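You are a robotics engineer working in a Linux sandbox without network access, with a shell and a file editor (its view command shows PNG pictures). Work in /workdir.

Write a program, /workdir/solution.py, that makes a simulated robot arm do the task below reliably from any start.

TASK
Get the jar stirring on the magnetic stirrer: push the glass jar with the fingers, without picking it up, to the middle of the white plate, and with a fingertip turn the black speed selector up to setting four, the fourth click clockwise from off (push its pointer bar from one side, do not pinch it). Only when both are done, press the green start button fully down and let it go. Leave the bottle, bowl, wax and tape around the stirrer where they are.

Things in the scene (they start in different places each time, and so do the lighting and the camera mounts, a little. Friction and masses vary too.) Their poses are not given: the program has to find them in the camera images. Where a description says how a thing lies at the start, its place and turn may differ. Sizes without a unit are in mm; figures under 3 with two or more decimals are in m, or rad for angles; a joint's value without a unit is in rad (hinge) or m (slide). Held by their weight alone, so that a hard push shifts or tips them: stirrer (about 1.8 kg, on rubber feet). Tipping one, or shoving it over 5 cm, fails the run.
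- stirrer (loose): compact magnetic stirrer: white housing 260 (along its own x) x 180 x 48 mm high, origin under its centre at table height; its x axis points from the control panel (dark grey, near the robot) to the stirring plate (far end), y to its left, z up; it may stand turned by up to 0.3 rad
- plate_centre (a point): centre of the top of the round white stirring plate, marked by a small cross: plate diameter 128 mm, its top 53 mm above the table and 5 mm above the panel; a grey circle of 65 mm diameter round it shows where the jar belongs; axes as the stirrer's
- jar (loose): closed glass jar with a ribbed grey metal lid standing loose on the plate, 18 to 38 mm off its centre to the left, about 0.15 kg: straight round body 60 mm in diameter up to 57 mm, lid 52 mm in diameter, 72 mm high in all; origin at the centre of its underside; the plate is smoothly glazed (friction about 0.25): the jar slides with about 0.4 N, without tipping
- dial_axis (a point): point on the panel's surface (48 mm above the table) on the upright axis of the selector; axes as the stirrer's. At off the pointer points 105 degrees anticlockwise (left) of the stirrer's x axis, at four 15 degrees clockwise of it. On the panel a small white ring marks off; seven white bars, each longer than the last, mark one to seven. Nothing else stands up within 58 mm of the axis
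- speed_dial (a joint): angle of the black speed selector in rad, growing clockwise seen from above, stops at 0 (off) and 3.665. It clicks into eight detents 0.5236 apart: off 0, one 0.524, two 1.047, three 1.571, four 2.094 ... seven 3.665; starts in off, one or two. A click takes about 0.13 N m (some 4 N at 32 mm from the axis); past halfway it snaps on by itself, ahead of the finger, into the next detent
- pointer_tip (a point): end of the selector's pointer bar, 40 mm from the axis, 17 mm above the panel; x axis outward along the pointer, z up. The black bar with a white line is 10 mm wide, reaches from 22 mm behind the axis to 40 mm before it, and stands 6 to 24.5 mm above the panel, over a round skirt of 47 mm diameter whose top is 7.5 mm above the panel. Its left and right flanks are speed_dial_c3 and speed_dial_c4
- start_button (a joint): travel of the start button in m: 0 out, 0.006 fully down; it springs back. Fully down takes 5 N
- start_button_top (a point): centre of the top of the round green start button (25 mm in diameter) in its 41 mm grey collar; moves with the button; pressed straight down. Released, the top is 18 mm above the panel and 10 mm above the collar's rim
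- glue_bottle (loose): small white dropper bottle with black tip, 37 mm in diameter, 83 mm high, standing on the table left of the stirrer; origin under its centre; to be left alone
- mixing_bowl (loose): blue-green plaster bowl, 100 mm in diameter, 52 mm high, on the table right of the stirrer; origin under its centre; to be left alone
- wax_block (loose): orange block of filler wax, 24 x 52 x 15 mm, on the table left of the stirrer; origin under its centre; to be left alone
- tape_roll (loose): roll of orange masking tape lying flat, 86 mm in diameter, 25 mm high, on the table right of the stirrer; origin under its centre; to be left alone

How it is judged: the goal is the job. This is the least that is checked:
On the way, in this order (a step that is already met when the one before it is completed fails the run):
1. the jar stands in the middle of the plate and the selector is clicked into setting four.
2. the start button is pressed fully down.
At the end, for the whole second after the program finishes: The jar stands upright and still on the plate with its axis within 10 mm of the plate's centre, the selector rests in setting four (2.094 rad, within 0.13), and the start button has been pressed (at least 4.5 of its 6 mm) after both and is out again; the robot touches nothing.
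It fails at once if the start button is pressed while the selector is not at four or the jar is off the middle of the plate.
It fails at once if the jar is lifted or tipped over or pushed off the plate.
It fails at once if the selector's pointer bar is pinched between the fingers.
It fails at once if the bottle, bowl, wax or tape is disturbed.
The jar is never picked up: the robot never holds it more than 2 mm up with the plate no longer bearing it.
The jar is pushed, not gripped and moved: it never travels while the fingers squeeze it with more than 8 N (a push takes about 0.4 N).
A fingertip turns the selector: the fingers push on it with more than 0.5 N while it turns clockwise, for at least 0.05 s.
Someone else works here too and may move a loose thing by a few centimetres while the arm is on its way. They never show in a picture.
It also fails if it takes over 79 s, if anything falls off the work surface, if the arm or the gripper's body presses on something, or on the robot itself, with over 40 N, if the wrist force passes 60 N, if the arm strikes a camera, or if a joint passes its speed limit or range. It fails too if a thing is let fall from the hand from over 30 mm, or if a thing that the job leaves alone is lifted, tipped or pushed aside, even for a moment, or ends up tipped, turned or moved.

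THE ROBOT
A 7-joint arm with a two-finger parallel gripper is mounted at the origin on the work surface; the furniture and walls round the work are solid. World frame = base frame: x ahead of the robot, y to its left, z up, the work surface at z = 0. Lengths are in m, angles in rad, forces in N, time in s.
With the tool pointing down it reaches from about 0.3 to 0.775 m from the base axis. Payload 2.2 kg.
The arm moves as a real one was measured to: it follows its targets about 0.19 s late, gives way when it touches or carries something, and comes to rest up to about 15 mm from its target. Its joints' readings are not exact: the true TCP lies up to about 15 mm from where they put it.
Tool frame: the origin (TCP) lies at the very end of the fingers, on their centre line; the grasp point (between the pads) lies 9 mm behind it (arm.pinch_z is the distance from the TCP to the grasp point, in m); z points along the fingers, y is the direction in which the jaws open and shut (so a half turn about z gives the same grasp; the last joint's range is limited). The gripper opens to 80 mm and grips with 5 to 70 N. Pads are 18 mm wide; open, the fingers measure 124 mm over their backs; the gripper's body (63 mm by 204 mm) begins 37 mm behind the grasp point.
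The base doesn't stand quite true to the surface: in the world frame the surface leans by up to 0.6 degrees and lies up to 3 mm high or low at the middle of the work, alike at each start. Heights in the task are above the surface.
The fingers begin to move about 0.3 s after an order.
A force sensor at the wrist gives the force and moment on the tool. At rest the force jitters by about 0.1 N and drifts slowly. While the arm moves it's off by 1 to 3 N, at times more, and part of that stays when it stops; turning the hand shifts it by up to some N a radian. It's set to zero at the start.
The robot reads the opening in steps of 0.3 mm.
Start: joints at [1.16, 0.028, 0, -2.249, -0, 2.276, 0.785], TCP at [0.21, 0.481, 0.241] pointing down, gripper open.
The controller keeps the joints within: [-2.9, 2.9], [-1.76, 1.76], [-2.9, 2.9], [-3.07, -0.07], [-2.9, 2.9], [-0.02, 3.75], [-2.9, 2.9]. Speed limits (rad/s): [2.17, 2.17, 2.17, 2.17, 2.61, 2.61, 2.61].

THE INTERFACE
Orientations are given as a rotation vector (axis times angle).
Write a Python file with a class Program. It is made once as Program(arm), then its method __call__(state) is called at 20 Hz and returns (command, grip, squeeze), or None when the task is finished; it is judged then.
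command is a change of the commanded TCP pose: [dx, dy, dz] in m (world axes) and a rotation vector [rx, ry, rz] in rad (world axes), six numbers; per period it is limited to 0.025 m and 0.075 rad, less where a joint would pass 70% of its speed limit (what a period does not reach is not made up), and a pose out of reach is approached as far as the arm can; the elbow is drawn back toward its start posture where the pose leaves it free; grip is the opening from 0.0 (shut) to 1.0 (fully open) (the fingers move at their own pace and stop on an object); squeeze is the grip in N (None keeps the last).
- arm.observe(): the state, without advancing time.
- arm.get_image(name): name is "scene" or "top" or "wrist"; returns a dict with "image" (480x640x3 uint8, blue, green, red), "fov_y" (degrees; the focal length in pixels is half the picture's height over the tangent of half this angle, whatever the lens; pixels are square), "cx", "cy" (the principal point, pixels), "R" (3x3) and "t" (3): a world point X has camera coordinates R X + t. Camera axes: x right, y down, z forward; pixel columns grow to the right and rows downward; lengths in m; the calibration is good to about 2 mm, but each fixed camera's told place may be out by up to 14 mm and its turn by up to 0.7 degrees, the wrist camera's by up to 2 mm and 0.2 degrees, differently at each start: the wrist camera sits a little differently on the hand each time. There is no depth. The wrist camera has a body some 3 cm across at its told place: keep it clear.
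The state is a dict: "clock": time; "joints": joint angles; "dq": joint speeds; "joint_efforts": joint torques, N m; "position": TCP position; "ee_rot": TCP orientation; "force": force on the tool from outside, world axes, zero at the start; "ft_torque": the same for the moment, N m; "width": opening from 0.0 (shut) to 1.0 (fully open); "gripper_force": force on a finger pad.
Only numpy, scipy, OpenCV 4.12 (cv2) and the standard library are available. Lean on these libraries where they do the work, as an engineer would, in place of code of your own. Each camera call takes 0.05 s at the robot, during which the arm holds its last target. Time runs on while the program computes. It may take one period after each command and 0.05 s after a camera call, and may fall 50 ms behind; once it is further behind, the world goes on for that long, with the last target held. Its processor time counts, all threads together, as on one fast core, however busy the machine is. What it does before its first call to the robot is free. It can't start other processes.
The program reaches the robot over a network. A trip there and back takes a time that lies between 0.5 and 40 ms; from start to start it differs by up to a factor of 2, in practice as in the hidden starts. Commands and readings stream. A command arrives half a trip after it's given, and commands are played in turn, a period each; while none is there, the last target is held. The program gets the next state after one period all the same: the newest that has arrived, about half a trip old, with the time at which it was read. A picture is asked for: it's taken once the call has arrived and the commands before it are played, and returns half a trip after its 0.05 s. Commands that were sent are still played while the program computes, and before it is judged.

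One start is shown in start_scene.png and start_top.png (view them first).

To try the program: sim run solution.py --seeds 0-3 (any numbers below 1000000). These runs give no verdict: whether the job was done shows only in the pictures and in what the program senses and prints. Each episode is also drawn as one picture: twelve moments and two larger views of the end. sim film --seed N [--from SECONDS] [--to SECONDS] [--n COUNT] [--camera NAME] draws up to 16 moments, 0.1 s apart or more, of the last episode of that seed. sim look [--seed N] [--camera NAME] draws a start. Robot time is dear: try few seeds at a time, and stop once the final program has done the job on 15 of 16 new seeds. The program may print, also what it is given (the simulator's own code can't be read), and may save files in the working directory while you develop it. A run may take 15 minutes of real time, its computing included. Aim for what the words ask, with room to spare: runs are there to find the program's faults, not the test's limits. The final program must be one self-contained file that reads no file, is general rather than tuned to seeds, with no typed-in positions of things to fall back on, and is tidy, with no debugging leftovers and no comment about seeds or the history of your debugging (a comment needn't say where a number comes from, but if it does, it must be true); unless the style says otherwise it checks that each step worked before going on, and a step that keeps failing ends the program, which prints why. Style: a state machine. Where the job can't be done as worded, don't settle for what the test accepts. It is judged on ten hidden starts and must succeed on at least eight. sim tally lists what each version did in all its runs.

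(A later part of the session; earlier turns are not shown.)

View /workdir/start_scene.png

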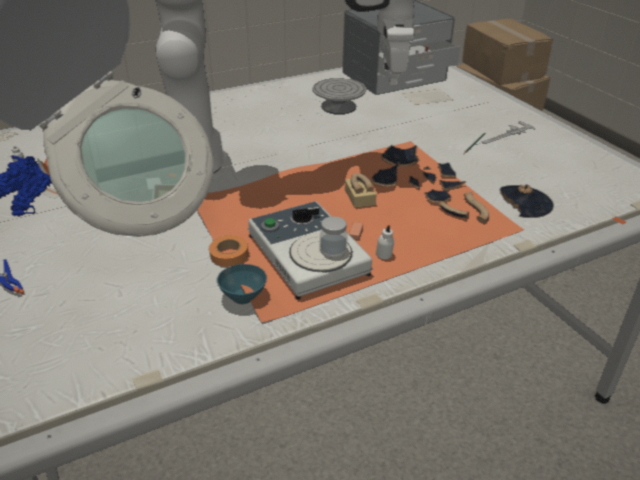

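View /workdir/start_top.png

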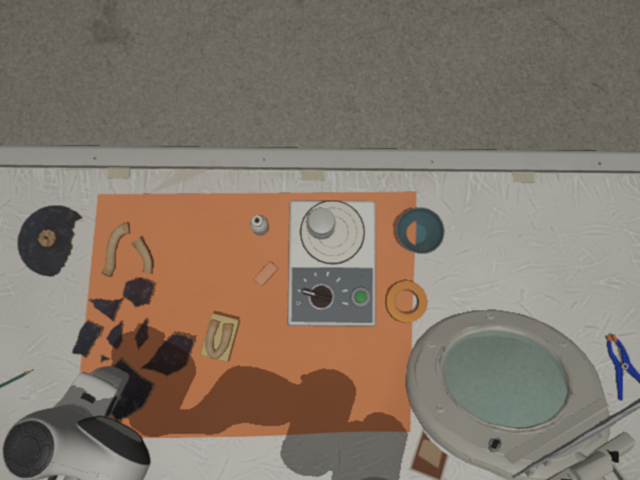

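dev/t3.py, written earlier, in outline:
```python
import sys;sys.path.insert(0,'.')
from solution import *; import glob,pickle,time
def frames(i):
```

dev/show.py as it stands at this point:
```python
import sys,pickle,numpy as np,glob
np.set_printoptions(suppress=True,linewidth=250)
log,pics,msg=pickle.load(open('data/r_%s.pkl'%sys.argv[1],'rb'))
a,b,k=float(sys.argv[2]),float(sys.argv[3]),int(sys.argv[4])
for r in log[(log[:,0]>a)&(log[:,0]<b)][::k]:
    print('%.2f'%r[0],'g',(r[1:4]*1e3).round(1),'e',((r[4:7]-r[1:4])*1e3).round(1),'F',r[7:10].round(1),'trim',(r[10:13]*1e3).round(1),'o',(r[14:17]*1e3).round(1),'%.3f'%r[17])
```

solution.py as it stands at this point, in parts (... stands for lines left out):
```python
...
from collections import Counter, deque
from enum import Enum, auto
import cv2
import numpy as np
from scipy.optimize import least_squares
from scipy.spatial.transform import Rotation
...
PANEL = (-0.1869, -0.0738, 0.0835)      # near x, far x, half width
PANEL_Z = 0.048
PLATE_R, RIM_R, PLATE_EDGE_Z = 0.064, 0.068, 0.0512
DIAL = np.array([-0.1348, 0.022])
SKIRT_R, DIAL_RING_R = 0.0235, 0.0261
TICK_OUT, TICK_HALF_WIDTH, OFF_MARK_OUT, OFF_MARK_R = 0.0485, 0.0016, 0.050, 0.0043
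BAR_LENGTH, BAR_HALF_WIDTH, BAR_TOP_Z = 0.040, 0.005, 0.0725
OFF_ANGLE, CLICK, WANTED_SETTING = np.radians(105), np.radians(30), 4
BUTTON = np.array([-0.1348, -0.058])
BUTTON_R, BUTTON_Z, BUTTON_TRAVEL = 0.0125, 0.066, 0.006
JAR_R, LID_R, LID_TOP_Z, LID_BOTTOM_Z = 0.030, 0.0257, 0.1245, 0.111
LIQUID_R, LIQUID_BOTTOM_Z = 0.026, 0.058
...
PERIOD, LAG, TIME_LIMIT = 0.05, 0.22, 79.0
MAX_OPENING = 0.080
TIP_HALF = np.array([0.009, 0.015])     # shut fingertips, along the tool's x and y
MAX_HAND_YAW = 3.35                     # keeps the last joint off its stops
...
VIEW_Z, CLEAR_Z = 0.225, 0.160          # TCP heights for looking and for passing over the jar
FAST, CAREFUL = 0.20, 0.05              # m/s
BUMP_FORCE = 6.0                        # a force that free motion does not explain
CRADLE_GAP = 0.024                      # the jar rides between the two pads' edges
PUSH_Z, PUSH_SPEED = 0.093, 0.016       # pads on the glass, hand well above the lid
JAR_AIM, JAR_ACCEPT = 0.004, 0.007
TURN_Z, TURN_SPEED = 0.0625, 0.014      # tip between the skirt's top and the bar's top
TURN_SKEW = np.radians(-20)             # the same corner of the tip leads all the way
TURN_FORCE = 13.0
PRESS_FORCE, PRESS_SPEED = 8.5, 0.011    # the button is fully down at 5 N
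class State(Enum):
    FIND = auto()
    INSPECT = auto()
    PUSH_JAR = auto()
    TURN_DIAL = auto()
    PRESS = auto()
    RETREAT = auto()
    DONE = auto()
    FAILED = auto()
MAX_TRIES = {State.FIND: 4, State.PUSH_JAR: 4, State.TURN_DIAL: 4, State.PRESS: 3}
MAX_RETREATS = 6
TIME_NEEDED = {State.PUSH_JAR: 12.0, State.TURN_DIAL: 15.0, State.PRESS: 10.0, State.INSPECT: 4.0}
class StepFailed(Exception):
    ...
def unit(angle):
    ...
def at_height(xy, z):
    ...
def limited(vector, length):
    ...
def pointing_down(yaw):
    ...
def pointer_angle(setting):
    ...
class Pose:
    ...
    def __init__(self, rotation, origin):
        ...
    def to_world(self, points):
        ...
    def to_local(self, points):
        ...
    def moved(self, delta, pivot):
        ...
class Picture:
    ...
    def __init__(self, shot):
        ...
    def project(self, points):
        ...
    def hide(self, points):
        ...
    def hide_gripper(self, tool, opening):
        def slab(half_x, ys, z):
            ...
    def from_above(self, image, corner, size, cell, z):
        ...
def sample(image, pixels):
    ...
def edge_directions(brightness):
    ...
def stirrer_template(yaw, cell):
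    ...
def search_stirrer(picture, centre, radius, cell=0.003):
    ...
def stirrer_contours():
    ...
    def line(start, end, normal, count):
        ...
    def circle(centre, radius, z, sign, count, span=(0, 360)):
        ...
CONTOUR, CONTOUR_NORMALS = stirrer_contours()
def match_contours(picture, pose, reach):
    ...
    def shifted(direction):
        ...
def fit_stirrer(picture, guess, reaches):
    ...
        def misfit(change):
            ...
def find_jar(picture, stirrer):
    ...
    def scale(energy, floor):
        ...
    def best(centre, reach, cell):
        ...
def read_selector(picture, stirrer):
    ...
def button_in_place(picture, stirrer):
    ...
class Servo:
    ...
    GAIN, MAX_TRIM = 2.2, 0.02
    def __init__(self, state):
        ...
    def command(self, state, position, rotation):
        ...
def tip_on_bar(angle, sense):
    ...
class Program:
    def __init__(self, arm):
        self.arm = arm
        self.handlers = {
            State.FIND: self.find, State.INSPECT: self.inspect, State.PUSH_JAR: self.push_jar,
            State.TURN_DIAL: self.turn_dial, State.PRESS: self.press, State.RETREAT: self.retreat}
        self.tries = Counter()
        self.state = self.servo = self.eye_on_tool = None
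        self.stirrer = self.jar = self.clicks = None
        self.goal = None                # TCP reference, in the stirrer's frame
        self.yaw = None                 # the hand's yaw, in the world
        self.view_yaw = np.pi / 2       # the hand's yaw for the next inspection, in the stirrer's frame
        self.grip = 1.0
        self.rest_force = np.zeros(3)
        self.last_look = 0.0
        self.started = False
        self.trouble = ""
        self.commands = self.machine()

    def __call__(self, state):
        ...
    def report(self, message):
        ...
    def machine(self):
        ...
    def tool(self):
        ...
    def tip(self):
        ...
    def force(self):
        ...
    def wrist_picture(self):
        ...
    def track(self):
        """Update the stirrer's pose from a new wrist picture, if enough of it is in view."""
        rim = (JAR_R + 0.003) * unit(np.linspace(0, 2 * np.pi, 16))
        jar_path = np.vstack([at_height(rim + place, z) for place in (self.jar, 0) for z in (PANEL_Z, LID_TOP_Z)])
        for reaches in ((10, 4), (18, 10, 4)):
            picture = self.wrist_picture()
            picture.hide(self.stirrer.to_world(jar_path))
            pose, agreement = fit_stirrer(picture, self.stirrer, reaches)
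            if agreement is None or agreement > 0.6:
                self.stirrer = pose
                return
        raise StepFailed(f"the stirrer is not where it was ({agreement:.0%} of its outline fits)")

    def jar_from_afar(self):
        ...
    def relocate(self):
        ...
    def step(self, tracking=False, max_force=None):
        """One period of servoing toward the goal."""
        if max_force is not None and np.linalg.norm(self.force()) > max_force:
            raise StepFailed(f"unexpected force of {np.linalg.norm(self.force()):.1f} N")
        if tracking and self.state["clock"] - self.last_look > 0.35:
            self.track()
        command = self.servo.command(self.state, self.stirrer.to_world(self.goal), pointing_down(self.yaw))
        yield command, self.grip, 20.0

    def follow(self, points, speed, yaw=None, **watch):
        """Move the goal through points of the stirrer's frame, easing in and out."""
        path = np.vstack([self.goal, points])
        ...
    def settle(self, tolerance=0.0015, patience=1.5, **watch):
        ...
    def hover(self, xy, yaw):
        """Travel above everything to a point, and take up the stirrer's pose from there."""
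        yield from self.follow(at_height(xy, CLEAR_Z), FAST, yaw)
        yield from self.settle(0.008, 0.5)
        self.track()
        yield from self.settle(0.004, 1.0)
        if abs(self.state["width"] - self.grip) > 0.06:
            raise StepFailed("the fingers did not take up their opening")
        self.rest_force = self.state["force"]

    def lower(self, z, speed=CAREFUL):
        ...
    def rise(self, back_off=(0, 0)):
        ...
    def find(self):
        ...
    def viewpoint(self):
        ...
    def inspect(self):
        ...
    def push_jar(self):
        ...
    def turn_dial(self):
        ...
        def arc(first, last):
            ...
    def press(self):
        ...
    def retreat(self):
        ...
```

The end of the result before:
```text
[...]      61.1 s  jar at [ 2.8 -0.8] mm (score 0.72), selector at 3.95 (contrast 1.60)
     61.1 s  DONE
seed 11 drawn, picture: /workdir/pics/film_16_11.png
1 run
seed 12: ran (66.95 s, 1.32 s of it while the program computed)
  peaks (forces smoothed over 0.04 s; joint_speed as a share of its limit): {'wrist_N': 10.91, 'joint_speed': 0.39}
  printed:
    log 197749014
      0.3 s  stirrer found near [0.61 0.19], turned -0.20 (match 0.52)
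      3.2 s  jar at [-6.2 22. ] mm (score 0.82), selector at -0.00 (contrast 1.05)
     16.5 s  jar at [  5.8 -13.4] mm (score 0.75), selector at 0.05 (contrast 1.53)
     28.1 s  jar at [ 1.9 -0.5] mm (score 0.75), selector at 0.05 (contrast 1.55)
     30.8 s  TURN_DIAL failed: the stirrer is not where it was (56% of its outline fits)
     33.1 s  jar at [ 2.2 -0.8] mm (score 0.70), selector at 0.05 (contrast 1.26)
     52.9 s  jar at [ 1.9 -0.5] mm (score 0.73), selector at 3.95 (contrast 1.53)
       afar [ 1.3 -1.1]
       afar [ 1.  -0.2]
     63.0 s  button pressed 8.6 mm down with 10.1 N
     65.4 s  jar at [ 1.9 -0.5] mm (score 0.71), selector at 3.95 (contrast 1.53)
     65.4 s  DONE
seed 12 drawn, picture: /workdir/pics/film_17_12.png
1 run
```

```bash
cd /workdir; cat > dev/t8.py <<'E'
import sys;sys.path.insert(0,'dev')
from t3 import *
import os
ims=[];A=[]
for f in sorted(glob.glob('data/r_*'),key=os.path.getmtime):
    log,pics,msg=pickle.load(open(f,'rb'));import re
    jars=[(t,np.array([float(x) for x in re.search(r'\[(.*?)\]',m).group(1).split()])/1e3) for t,m in msg if m.startswith('jar at')]
    o=[]
    for st,P,pose in frames(f[7:-4]):
        if st['position'][2]>.2: continue
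        jar=[j for t,j in jars if t<=st['clock']][-1]
        rim=(JAR_R+.003)*unit(np.linspace(0,2*np.pi,16))
        P.hide(pose.to_world(np.vstack([at_height(rim+p,z) for p in (jar,0) for z in (PANEL_Z,LID_TOP_Z)])))
        p,a=fit_stirrer(P,pose,(10,4));o.append((a or 9,st['clock']))
        if '196545763' in f and any(abs(st['clock']-x)<.25 for x in (39.5,41.5,58.3)): ims.append(P.image)
    print(f,np.round(sorted(o)[:3],2).tolist(),sum(a==9 for a,_ in o))
cv2.imwrite('pics/a.png',np.hstack(ims[:3]))
E
python3 dev/t8.py; python3 dev/show.py 196545763 39 47 6; sim film --seed 11 --from 55 --to 58.5 --n 2 --camera top
```

View /workdir/pics/a.png

```text
data/r_191304465.pkl [[0.81, 7.22], [0.83, 22.11], [0.85, 25.8]] 0
data/r_192406074.pkl [[0.94, 15.03], [0.94, 31.59], [0.94, 30.65]] 0
data/r_192399153.pkl [[0.85, 23.73], [0.86, 6.65], [0.86, 5.29]] 0
data/r_192406065.pkl [[0.79, 24.14], [0.82, 25.0], [0.83, 6.35]] 0
data/r_194103679.pkl [[0.87, 24.31], [0.88, 23.81], [0.89, 30.43]] 0
data/r_194724422.pkl [[0.76, 24.08], [0.8, 24.52], [0.8, 23.58]] 0
data/r_194724395.pkl [[0.87, 23.43], [0.88, 22.95], [0.88, 22.47]] 0
data/r_194724076.pkl [[0.79, 26.02], [0.79, 26.5], [0.82, 26.98]] 0
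data/r_196545763.pkl [[0.35, 50.78], [0.36, 50.69], [0.87, 25.27]] 0
data/r_197749014.pkl [[0.17, 30.73], [0.18, 30.64], [0.84, 44.1]] 0
39.01 g [-135.5  -16.5   87.5] e [-2.  -0.2 -5.1] F [-0.1 -0.1 -0.5] trim [ 3.6  2.1 -4.7] o [582.8  72.6   2.3] -0.267
39.40 g [-135.5  -16.5   87.5] e [ 0.9  1.3 -4.1] F [-0.2  0.2 -0.2] trim [ 3.7  1.6 -1.8] o [582.8  72.9   2.7] -0.267
39.79 g [-135.5  -16.5   87.5] e [ 1.7  1.5 -3.6] F [-0.3  0.2 -0.3] trim [2.5 1.  0.6] o [582.6  72.8   2.6] -0.267
40.09 g [-135.5  -16.5   87.5] e [ 1.9  1.3 -3.4] F [-0.3  0.2 -0.3] trim [1.1 0.5 3. ] o [582.6  72.8   2.5] -0.267
40.49 g [-135.5  -16.5   83.7] e [2.6 1.5 1.6] F [-0.1  0.4 -0.5] trim [-0.6  0.   4.6] o [582.6  72.8   2.5] -0.267
40.89 g [-135.5  -16.5   76.2] e [2.5 1.3 9.1] F [ 0.1  0.2 -0.2] trim [-2.4 -0.4  3.4] o [582.6  72.8   2.5] -0.267
41.28 g [-135.5  -16.5   68.8] e [-1.4 -0.9 12.2] F [-0.1  0.  -0.3] trim [-2.1 -0.3 -0.9] o [582.5  72.8   2.4] -0.267
41.67 g [-135.5  -16.5   63. ] e [-2.8 -1.8  5.2] F [-0.3  0.2 -0.2] trim [-0.5  0.  -3.9] o [582.5  73.2   2.1] -0.267
42.07 g [-135.5  -16.5   62.5] e [-3.4 -2.4 -1.7] F [ 0.2  0.6 -0.4] trim [ 2.   0.7 -3.9] o [582.3  73.7   2.5] -0.266
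42.37 g [-135.5  -16.5   62.5] e [-0.5 -0.9 -0.8] F [ 0.4  0.3 -0.3] trim [ 3.7  1.4 -3. ] o [582.4  73.7   2.7] -0.266
42.77 g [-134.8  -15.8   62.5] e [-0.1 -1.  -0.3] F [0.  0.1 0.2] trim [ 3.6  1.8 -2.7] o [582.4  73.7   2.7] -0.266
43.16 g [-132.3  -13.1   62.5] e [-1.3 -2.9  0. ] F [-0.  -0.1 -0.1] trim [ 3.4  2.4 -2.7] o [582.3  73.6   2.7] -0.266
43.55 g [-131.3  -12.1   62.5] e [-0.2 -2.7 -0.1] F [-1.2 -0.6  0.9] trim [ 3.5  3.6 -2.7] o [582.4  73.6   2.6] -0.266
43.94 g [-129.9  -11.9   62.5] e [-1.2 -2.5 -0.1] F [-1.6 -1.1  1.3] trim [ 3.9  4.9 -2.6] o [582.4  73.6   2.6] -0.266
44.24 g [-127.9  -11.4   62.5] e [-2.6 -2.5 -0.1] F [-3.4 -1.9  2.2] trim [ 4.7  6.1 -2.6] o [582.5  73.6   2.6] -0.266
44.64 g [-125.9  -10.7   62.5] e [-4.  -2.7 -0.1] F [-4.2 -1.8  2.1] trim [ 5.9  6.8 -2.5] o [582.5  73.6   2.6] -0.266
45.04 g [-124.   -10.    62.5] e [-1.3  0.8 -0.1] F [-1.2 -0.2  0.1] trim [ 6.6  6.7 -2.4] o [582.6  73.6   2.6] -0.266
45.43 g [-122.1   -9.    62.5] e [ 3.   3.9 -0.4] F [-0.1 -0.2 -0.1] trim [ 5.6  5.8 -2.4] o [582.5  73.2   2.4] -0.266
45.83 g [-120.3   -8.    62.5] e [ 2.   3.4 -0.6] F [-0.1 -0.2 -0.4] trim [ 4.4  5.  -2.2] o [582.3  73.    2.4] -0.266
46.12 g [-119.4   -7.4   62.5] e [ 1.6  3.  -0.4] F [-0.1 -0.1 -0.1] trim [ 3.4  4.1 -2.1] o [582.3  73.    2.3] -0.266
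46.52 g [-121.5  -12.    62.5] e [ 3.9  6.9 -0.6] F [ 0.1  0.1 -0. ] trim [ 2.1 -0.  -2.6] o [582.3  73.    2.3] -0.266
46.83 g [-122.3  -13.8   70.9] e [  5.4   4.4 -10. ] F [-0.1  0.3 -0.1] trim [-0.9 -1.6 -2. ] o [582.3  73.    2.3] -0.266
picture: /workdir/pics/part_0_11.png
```

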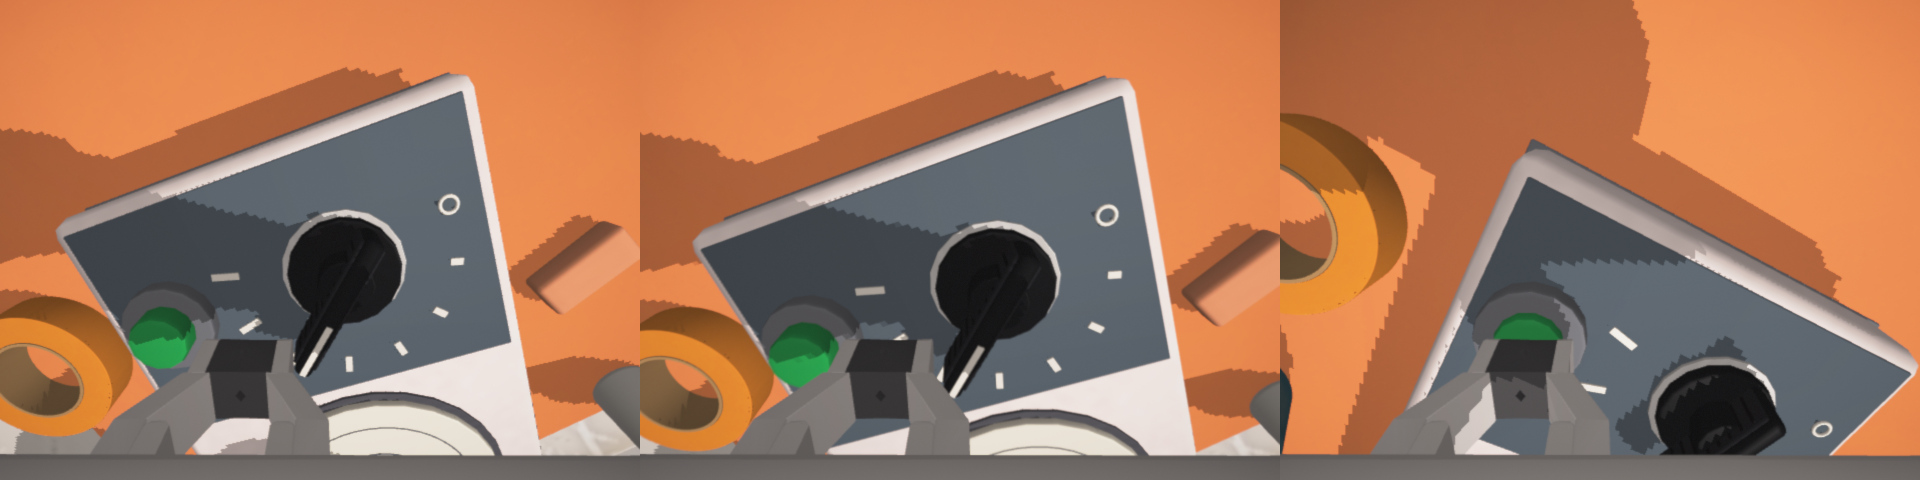

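View /workdir/pics/part_0_11.png

```bash
cd /workdir; python3 - <<'E'
s=open('solution.py').read()
def rep(a,b):
    global s
    assert s.count(a)==1,a
    s=s.replace(a,b)
rep("""        self.track()
        yield from self.settle(0.004, 1.0)
""","""        try:
            self.track()
        except StepFailed:
            self.relocate()
            yield from self.follow(at_height(xy, CLEAR_Z), FAST)
        yield from self.settle(0.004, 1.0)
""")
rep("agreement is None or agreement > 0.6:","agreement is None or agreement > 0.64:")
rep("self.state = self.servo = self.eye_on_tool = None","self.state = self.servo = self.eye_on_tool = self.tool_on_camera = None")
open('solution.py','w').write(s)
E
sed -n 1,75p solution.py; sed -n '/^class Servo/,$p' solution.py
```

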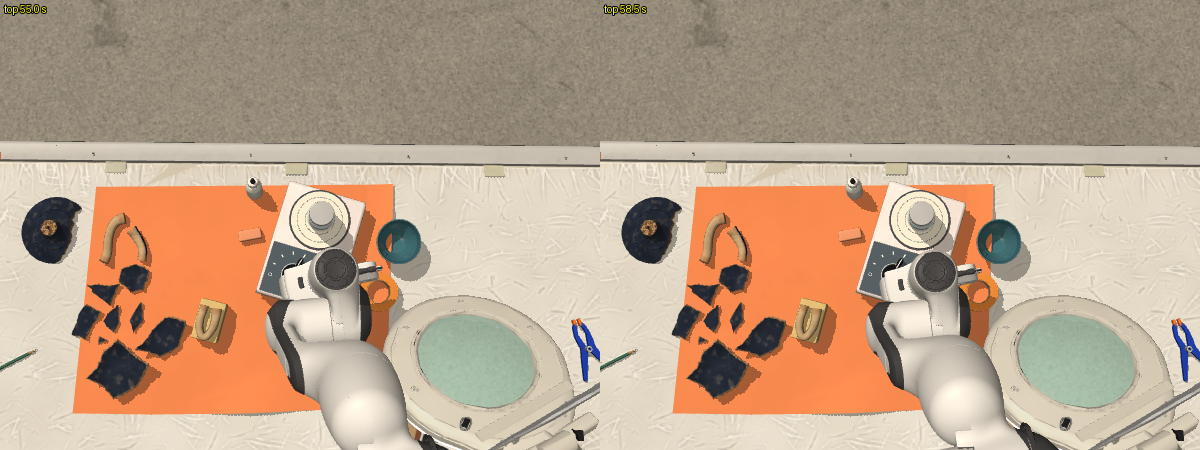

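```text
"""Get the jar stirring: centre the jar, click the selector to four, press start.

The top camera finds the stirrer roughly. From then on the wrist camera fits a contour
model of the stirrer several times a second, and every motion is planned in the stirrer's
frame, so that the errors of the joints' readings cancel.

    FIND -> INSPECT -> PUSH_JAR  -> INSPECT     INSPECT measures the jar and the selector
                    -> TURN_DIAL -> INSPECT     and picks the first step not yet done.
                    -> PRESS     -> INSPECT     A step that goes wrong leads to RETREAT,
                    -> DONE                     and a step that keeps failing to FAILED.

Stirrer frame: origin on the table under the plate's centre, x from panel to plate, y left.
"""
from collections import Counter, deque
from enum import Enum, auto

import cv2
import numpy as np
from scipy.optimize import least_squares
from scipy.spatial.transform import Rotation

# Shape of the stirrer and the jar (m, rad).
PANEL = (-0.1869, -0.0738, 0.0835)      # near x, far x, half width
PANEL_Z = 0.048
PLATE_R, RIM_R, PLATE_EDGE_Z = 0.064, 0.068, 0.0512
DIAL = np.array([-0.1348, 0.022])
SKIRT_R, DIAL_RING_R = 0.0235, 0.0261
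TICK_OUT, TICK_HALF_WIDTH, OFF_MARK_OUT, OFF_MARK_R = 0.0485, 0.0016, 0.050, 0.0043
BAR_LENGTH, BAR_HALF_WIDTH, BAR_TOP_Z = 0.040, 0.005, 0.0725
OFF_ANGLE, CLICK, WANTED_SETTING = np.radians(105), np.radians(30), 4
BUTTON = np.array([-0.1348, -0.058])
BUTTON_R, BUTTON_Z, BUTTON_TRAVEL = 0.0125, 0.066, 0.006
JAR_R, LID_R, LID_TOP_Z, LID_BOTTOM_Z = 0.030, 0.0257, 0.1245, 0.111
LIQUID_R, LIQUID_BOTTOM_Z = 0.026, 0.058

# The robot.
PERIOD, LAG, TIME_LIMIT = 0.05, 0.22, 79.0
MAX_OPENING = 0.080
TIP_HALF = np.array([0.009, 0.015])     # shut fingertips, along the tool's x and y
MAX_HAND_YAW = 3.35                     # keeps the last joint off its stops

# How the job is done.
VIEW_Z, CLEAR_Z = 0.225, 0.160          # TCP heights for looking and for passing over the jar
FAST, CAREFUL = 0.20, 0.05              # m/s
BUMP_FORCE = 6.0                        # a force that free motion does not explain
CRADLE_GAP = 0.024                      # the jar rides between the two pads' edges
PUSH_Z, PUSH_SPEED = 0.093, 0.016       # pads on the glass, hand well above the lid
JAR_AIM, JAR_ACCEPT = 0.004, 0.007
TURN_Z, TURN_SPEED = 0.0625, 0.014      # tip between the skirt's top and the bar's top
TURN_SKEW = np.radians(-20)             # the same corner of the tip leads all the way
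TURN_FORCE = 13.0
PRESS_FORCE, PRESS_SPEED = 8.5, 0.011    # the button is fully down at 5 N


class State(Enum):
    FIND = auto()
    INSPECT = auto()
    PUSH_JAR = auto()
    TURN_DIAL = auto()
    PRESS = auto()
    RETREAT = auto()
    DONE = auto()
    FAILED = auto()


MAX_TRIES = {State.FIND: 4, State.PUSH_JAR: 4, State.TURN_DIAL: 4, State.PRESS: 3}
MAX_RETREATS = 6
TIME_NEEDED = {State.PUSH_JAR: 12.0, State.TURN_DIAL: 15.0, State.PRESS: 10.0, State.INSPECT: 4.0}


class StepFailed(Exception):
    """The current step cannot go on; the message says why."""


# ---------------------------------------------------------------- geometry
class Servo:
    """Turns a reference pose into commands, trimming out what friction and load hold back."""

    GAIN, MAX_TRIM = 2.2, 0.02

    def __init__(self, state):
        self.position = np.array(state["position"])
        self.rotation = Rotation.from_rotvec(state["ee_rot"])
        self.trim = np.zeros(3)
        self.trim_rate = np.inf         # m/s; limited in contact, where the trim builds up force
        self.trail = deque(maxlen=12)

    def command(self, state, position, rotation):
        self.trail.append(np.r_[state["clock"], position])
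        trail = np.array(self.trail)
        due = np.array([np.interp(state["clock"] - LAG, trail[:, 0], axis) for axis in trail[:, 1:].T])
        speed = np.linalg.norm(position - due) / LAG
        gain = self.GAIN / (1 + (speed / 0.08) ** 2)
        rate = limited(gain * (due - state["position"]), self.trim_rate)
        self.trim = limited(self.trim + rate * PERIOD, self.MAX_TRIM)
        shift = limited(position + self.trim - self.position, 0.02)
        turn = limited((rotation * self.rotation.inv()).as_rotvec(), 0.06)
        self.position = self.position + shift
        self.rotation = Rotation.from_rotvec(turn) * self.rotation
        return np.r_[shift, turn]


def tip_on_bar(angle, sense):
    """Where the shut fingertips stand to touch the pointer bar at this angle.

    sense is 1 to push it clockwise and -1 to push it back.
    """
    along, flank = unit(angle), unit(angle + sense * np.pi / 2)
    axes = unit(TURN_SKEW + np.array([0, np.pi / 2]))
    corners = np.array([[1, 1], [1, -1], [-1, 1], [-1, -1]]) * TIP_HALF @ axes
    if sense < 0:
        return DIAL + 0.026 * along + (BAR_HALF_WIDTH + np.max(corners @ flank)) * flank     # well off the button
    radius = np.interp(angle, np.radians([15, 70]), [0.034, 0.028])
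    overhang = (BAR_LENGTH - radius) * np.tan(max(angle - TURN_SKEW - np.pi / 2, 0))
    return DIAL + radius * along + (BAR_HALF_WIDTH + overhang) * flank - corners[1]


class Program:
    def __init__(self, arm):
        self.arm = arm
        self.handlers = {
            State.FIND: self.find, State.INSPECT: self.inspect, State.PUSH_JAR: self.push_jar,
            State.TURN_DIAL: self.turn_dial, State.PRESS: self.press, State.RETREAT: self.retreat}
        self.tries = Counter()
        self.state = self.servo = self.eye_on_tool = self.tool_on_camera = None
        self.stirrer = self.jar = self.clicks = None
        self.goal = None                # TCP reference, in the stirrer's frame
        self.yaw = None                 # the hand's yaw, in the world
        self.view_yaw = np.pi / 2       # the hand's yaw for the next inspection, in the stirrer's frame
        self.grip = 1.0
        self.rest_force = np.zeros(3)
        self.last_look = 0.0
        self.started = False
        self.trouble = ""
        self.commands = self.machine()

    def __call__(self, state):
        self.state = state
        return next(self.commands, None)

    def report(self, message):
        print(f"{self.state['clock']:5.1f} s  {message}")

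    def machine(self):
        """Run the states; each handler yields commands and returns the next state."""
        self.servo = Servo(self.state)
        self.yaw = self.tool().yaw
        current = State.FIND
        while current not in (State.DONE, State.FAILED):
            self.tries[current] += 1
            if self.tries[current] > MAX_TRIES.get(current, np.inf):
                self.report(f"giving up after {self.tries[current] - 1} tries of {current.name}: {self.trouble}")
                current = State.FAILED
            elif self.state["clock"] + TIME_NEEDED.get(current, 0) > TIME_LIMIT:
                self.report(f"giving up: no time left for {current.name}")
                current = State.FAILED
            else:
                try:
                    current = yield from self.handlers[current]()
                except StepFailed as failure:
                    self.trouble = str(failure)
                    self.report(f"{current.name} failed: {failure}")
                    current = State.FIND if current is State.FIND else State.RETREAT
        self.report(current.name)

    # ------------------------------------------------------------ sensing

    def tool(self):
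        return Pose(Rotation.from_rotvec(self.state["ee_rot"]), self.state["position"])

    def tip(self):
        """The TCP's place in the stirrer's frame."""
        return self.stirrer.to_local(self.state["position"])

    def force(self):
        return self.state["force"] - self.rest_force

    def wrist_picture(self):
        picture = Picture(self.arm.get_image("wrist"))
        self.state = self.arm.observe()
        self.last_look = self.state["clock"]
        camera = Pose(Rotation.from_matrix(picture.R.T), picture.eye)
        if self.eye_on_tool is None:
            tool = self.tool()
            self.eye_on_tool = tool.to_local(picture.eye)
            self.tool_on_camera = Pose(camera.rotation.inv() * tool.rotation, camera.to_local(tool.origin))
        tool = Pose(camera.rotation * self.tool_on_camera.rotation, camera.to_world(self.tool_on_camera.origin))
        picture.hide_gripper(tool, self.state["width"] * MAX_OPENING)
        return picture

    def track(self):
        """Update the stirrer's pose from a new wrist picture, if enough of it is in view."""
        rim = (JAR_R + 0.003) * unit(np.linspace(0, 2 * np.pi, 16))
        jar_path = np.vstack([at_height(rim + place, z) for place in (self.jar, 0) for z in (PANEL_Z, LID_TOP_Z)])
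        for reaches in ((10, 4), (18, 10, 4)):
            picture = self.wrist_picture()
            picture.hide(self.stirrer.to_world(jar_path))
            pose, agreement = fit_stirrer(picture, self.stirrer, reaches)
            if agreement is None or agreement > 0.64:
                self.stirrer = pose
                return
        raise StepFailed(f"the stirrer is not where it was ({agreement:.0%} of its outline fits)")

    def jar_from_afar(self):
        """The jar's place on the plate by the scene camera, or None if it is not seen clearly."""
        picture = Picture(self.arm.get_image("scene"))
        rough, _ = search_stirrer(picture, self.stirrer.origin, 0.07)
        pose, agreement = fit_stirrer(picture, rough, (3, 2, 2))
        jar, score = find_jar(picture, pose)
        self.state = self.arm.observe()
        return jar if (agreement or 0) > 0.45 and score > 0.55 else None

    def relocate(self):
        """Search a wrist picture for the stirrer, leaving the hand where it is; returns the picture."""
        picture = self.wrist_picture()
        pose, agreement = fit_stirrer(picture, self.stirrer, (10, 6, 3))
        if (agreement or 0) < 0.8:
            rough, _ = search_stirrer(picture, self.stirrer.origin, 0.10)
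            pose, agreement = fit_stirrer(picture, rough, (10, 8, 5, 3))
        if (agreement or 0) < 0.65:
            raise StepFailed("the wrist camera does not see the stirrer")
        self.goal = pose.to_local(self.stirrer.to_world(self.goal))
        self.stirrer = pose
        return picture

    # ------------------------------------------------------------ moving

    def step(self, tracking=False, max_force=None):
        """One period of servoing toward the goal."""
        if max_force is not None and np.linalg.norm(self.force()) > max_force:
            raise StepFailed(f"unexpected force of {np.linalg.norm(self.force()):.1f} N")
        if tracking and self.state["clock"] - self.last_look > 0.35:
            self.track()
        command = self.servo.command(self.state, self.stirrer.to_world(self.goal), pointing_down(self.yaw))
        yield command, self.grip, 20.0

    def follow(self, points, speed, yaw=None, **watch):
        """Move the goal through points of the stirrer's frame, easing in and out."""
        path = np.vstack([self.goal, points])
        travelled = np.r_[0, np.cumsum(np.linalg.norm(np.diff(path, axis=0), axis=1))]
        yaws = (self.yaw, self.yaw if yaw is None else yaw)
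        count = int(max(travelled[-1] / speed, abs(yaws[1] - yaws[0]) / 1.0) / PERIOD) + 1
        progress = np.cumsum(np.convolve(np.ones(count), np.ones(7)))
        for share in progress / progress[-1]:
            self.goal = np.array([np.interp(share * travelled[-1], travelled, axis) for axis in path.T])
            self.yaw = np.interp(share, (0, 1), yaws)
            yield from self.step(**watch)

    def settle(self, tolerance=0.0015, patience=1.5, **watch):
        """Wait for the TCP to come to rest at the goal."""
        deadline, calm = self.state["clock"] + patience, 0
        while calm < 3 and self.state["clock"] < deadline:
            yield from self.step(**watch)
            calm = calm + 1 if np.linalg.norm(self.tip() - self.goal) < tolerance else 0

    def hover(self, xy, yaw):
        """Travel above everything to a point, and take up the stirrer's pose from there."""
        yield from self.follow(at_height(xy, CLEAR_Z), FAST, yaw)
        yield from self.settle(0.008, 0.5)
        try:
            self.track()
        except StepFailed:
            self.relocate()
            yield from self.follow(at_height(xy, CLEAR_Z), FAST)
        yield from self.settle(0.004, 1.0)
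        if abs(self.state["width"] - self.grip) > 0.06:
            raise StepFailed("the fingers did not take up their opening")
        self.rest_force = self.state["force"]

    def lower(self, z, speed=CAREFUL):
        """Go straight down to a height where nothing should be touched."""
        watch = dict(tracking=True, max_force=BUMP_FORCE)
        yield from self.follow(at_height(self.goal[:2], z), speed, **watch)
        yield from self.settle(**watch)
        if np.linalg.norm(self.tip() - self.goal) > 0.004:
            raise StepFailed("the fingers did not reach their place")
        self.rest_force = self.state["force"]

    def rise(self, back_off=(0, 0)):
        """Back away sideways from what was touched, then go straight up."""
        self.servo.trim_rate = np.inf
        xy = self.goal[:2] + back_off
        if np.any(back_off):
            yield from self.follow(at_height(xy, self.goal[2]), CAREFUL)
        yield from self.follow(at_height(xy, max(CLEAR_Z, self.goal[2])), FAST)

    # ------------------------------------------------------------ states

    def find(self):
        """Find the stirrer roughly in the top camera's picture."""
        if self.eye_on_tool is None:
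            self.wrist_picture()
        picture = Picture(self.arm.get_image("top"))
        within_reach = (0.4, 0.0), 0.45
        pose, score = search_stirrer(picture, *within_reach, cell=0.004)
        yield np.zeros(6), self.grip, 20.0
        if score < 0.35:
            raise StepFailed(f"the top camera does not see the stirrer (match {score:.2f})")
        self.stirrer = pose
        self.goal = self.tip()
        self.report(f"stirrer found near {pose.origin[:2].round(3)}, turned {pose.yaw:.2f} (match {score:.2f})")
        return State.INSPECT

    def viewpoint(self):
        """The TCP's place from which the wrist camera sees both the jar and the selector."""
        back, aside = unit(self.view_yaw), unit(self.view_yaw - np.pi / 2)
        eye = 0.088 * back + (DIAL / 2 @ aside) * aside
        return at_height(eye - self.eye_on_tool[0] * back - self.eye_on_tool[1] * aside, VIEW_Z)

    def inspect(self):
        """Measure the jar and the selector from above, and choose the next step."""
        for _ in range(3):
            yield from self.follow(self.viewpoint(), FAST, self.stirrer.yaw + self.view_yaw)
            yield from self.settle(0.008, 0.8)
            picture = self.relocate()
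            if np.linalg.norm(self.tip() - self.viewpoint()) < 0.025:
                break
        self.jar, jar_score = find_jar(picture, self.stirrer)
        self.clicks, contrast = read_selector(picture, self.stirrer)
        offset = np.linalg.norm(self.jar)
        self.report(f"jar at {(1000 * self.jar).round(1)} mm (score {jar_score:.2f}), "
                    f"selector at {self.clicks:.2f} (contrast {contrast:.2f})")
        if jar_score < 0.25:
            raise StepFailed("the jar is not seen on the plate")
        if contrast < 0.3:
            raise StepFailed("the selector's line is not seen")

        if offset > (JAR_AIM if self.tries[State.PUSH_JAR] < 2 and not self.started else JAR_ACCEPT):
            self.trouble, self.started = f"the jar is {1000 * offset:.0f} mm off centre", False
            return State.PUSH_JAR
        if abs(self.clicks - WANTED_SETTING) > 0.25:
            self.trouble, self.started = f"the selector stands at {self.clicks:.1f}", False
            return State.TURN_DIAL
        if not button_in_place(picture, self.stirrer):
            raise StepFailed("the start button is not seen")
        return State.DONE if self.started else State.PRESS

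    def push_jar(self):
        """Push the jar to the centre in the notch between the slightly opened fingers."""
        outward = self.jar / np.linalg.norm(self.jar)
        yaw = self.stirrer.yaw + np.arctan2(outward[1], outward[0])
        yaw = MAX_HAND_YAW - (MAX_HAND_YAW - yaw) % np.pi       # either side of the fingers will do
        stand_off = TIP_HALF[0] + np.sqrt(JAR_R ** 2 - (CRADLE_GAP / 2) ** 2)
        self.grip = CRADLE_GAP / MAX_OPENING
        yield from self.hover(self.jar + (stand_off + 0.010) * outward, yaw)
        jar, score = find_jar(self.wrist_picture(), self.stirrer)
        if score > 0.4 and np.linalg.norm(jar - self.jar) > 0.006:
            raise StepFailed("the jar has been moved")
        yield from self.lower(PUSH_Z)
        watch = dict(tracking=True, max_force=BUMP_FORCE)
        yield from self.follow(at_height(stand_off * outward, PUSH_Z), PUSH_SPEED, **watch)
        yield from self.settle(0.001, 1.0, **watch)
        yield from self.rise(0.012 * outward)
        self.view_yaw = np.pi + TURN_SKEW
        return State.INSPECT

    def turn_dial(self):
        """Push the pointer bar round with the shut fingertips until it snaps into four."""
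        if self.clicks > WANTED_SETTING + 1.3:
            raise StepFailed("the selector is too near the start button to be pushed back safely")
        sense = 1 if self.clicks < WANTED_SETTING else -1
        start = pointer_angle(self.clicks)
        last_click = pointer_angle(WANTED_SETTING - sense * min(1, abs(self.clicks - WANTED_SETTING)))
        end = pointer_angle(WANTED_SETTING - sense * 0.3)       # past halfway the detent does the rest
        self.grip = 0.0
        self.view_yaw = np.pi + TURN_SKEW
        beside = tip_on_bar(start, sense) + (0.009 if sense > 0 else 0.006) * unit(start + sense * np.pi / 2)
        yaw = self.stirrer.yaw + self.view_yaw
        yield from self.hover(beside, yaw)
        yield from self.follow(at_height(beside, BAR_TOP_Z + 0.015), 2 * CAREFUL, tracking=True, max_force=BUMP_FORCE)
        yield from self.settle(0.002, tracking=True, max_force=BUMP_FORCE)
        yield from self.lower(TURN_Z, CAREFUL / 2)

        def arc(first, last):
            return [at_height(tip_on_bar(angle, sense), TURN_Z) for angle in np.linspace(first, last, 20)]

        watch = dict(tracking=True, max_force=TURN_FORCE)
        free_trim = self.servo.trim
        yield from self.follow(arc(start, last_click), TURN_SPEED, **watch)
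        # The arm springs forward when a click gives, so the last one is loaded slowly.
        self.servo.trim_rate = TURN_SPEED / 3
        yield from self.follow(arc(last_click, end), TURN_SPEED / 2, **watch)
        behind = unit(end + sense * np.pi / 2)
        deadline = self.state["clock"] + 4.0
        while (self.tip() - self.goal)[:2] @ behind > 0.0005 and self.state["clock"] < deadline:
            yield from self.step(**watch)
        self.servo.trim = free_trim
        yield from self.rise(0.007 * behind)
        return State.INSPECT

    def press(self):
        """Press the start button down to its stop and let it go."""
        self.grip = 0.0
        jar_before = self.jar_from_afar()
        yield from self.hover(BUTTON, MAX_HAND_YAW)     # the hand's right end swings clear of the lamp
        yield from self.lower(BUTTON_Z + 0.012, 2 * CAREFUL)
        jar_now = self.jar_from_afar()      # from here the hand hides the jar from the wrist camera
        if jar_before is not None and jar_now is not None and np.linalg.norm(jar_now - jar_before) > 0.008:
            raise StepFailed("the jar has been moved")
        bottom = BUTTON_Z - BUTTON_TRAVEL
        while self.force()[2] < PRESS_FORCE:
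            if self.tip()[2] < bottom - 0.007 or self.goal[2] < bottom - 0.028:
                raise StepFailed("the button's stop was not felt")
            if self.tip()[2] < BUTTON_Z + 0.001:
                self.servo.trim_rate = 0.0      # on the button, trimming would only build up a side force
            self.goal = self.goal - [0, 0, PRESS_SPEED * PERIOD]
            yield from self.step(tracking=True, max_force=3 * PRESS_FORCE)
        for _ in range(6):
            yield from self.step(max_force=3 * PRESS_FORCE)
        self.track()
        tip = self.tip()
        self.report(f"button pressed {1000 * (BUTTON_Z - tip[2]):.1f} mm down with {self.force()[2]:.1f} N")
        if tip[2] > bottom + 0.003 or np.linalg.norm(tip[:2] - BUTTON) > 0.008:
            raise StepFailed("the fingers stopped elsewhere than at the button's stop")
        self.started = True
        yield from self.rise()
        return State.INSPECT

    def retreat(self):
        """Ease off whatever is touched, go up, and look afresh from another side."""
        self.goal = self.tip()
        self.servo.trim[:] = 0
        yield from self.rise(limited((self.force() @ self.stirrer.matrix)[:2] / 1000, 0.004))
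        if self.tries[State.RETREAT] >= MAX_RETREATS:
            self.report(f"giving up after {MAX_RETREATS} failed steps, the last because {self.trouble}")
            return State.FAILED
        self.view_yaw = np.radians(100 if self.view_yaw > np.radians(120) else 140)
        return State.INSPECT
```

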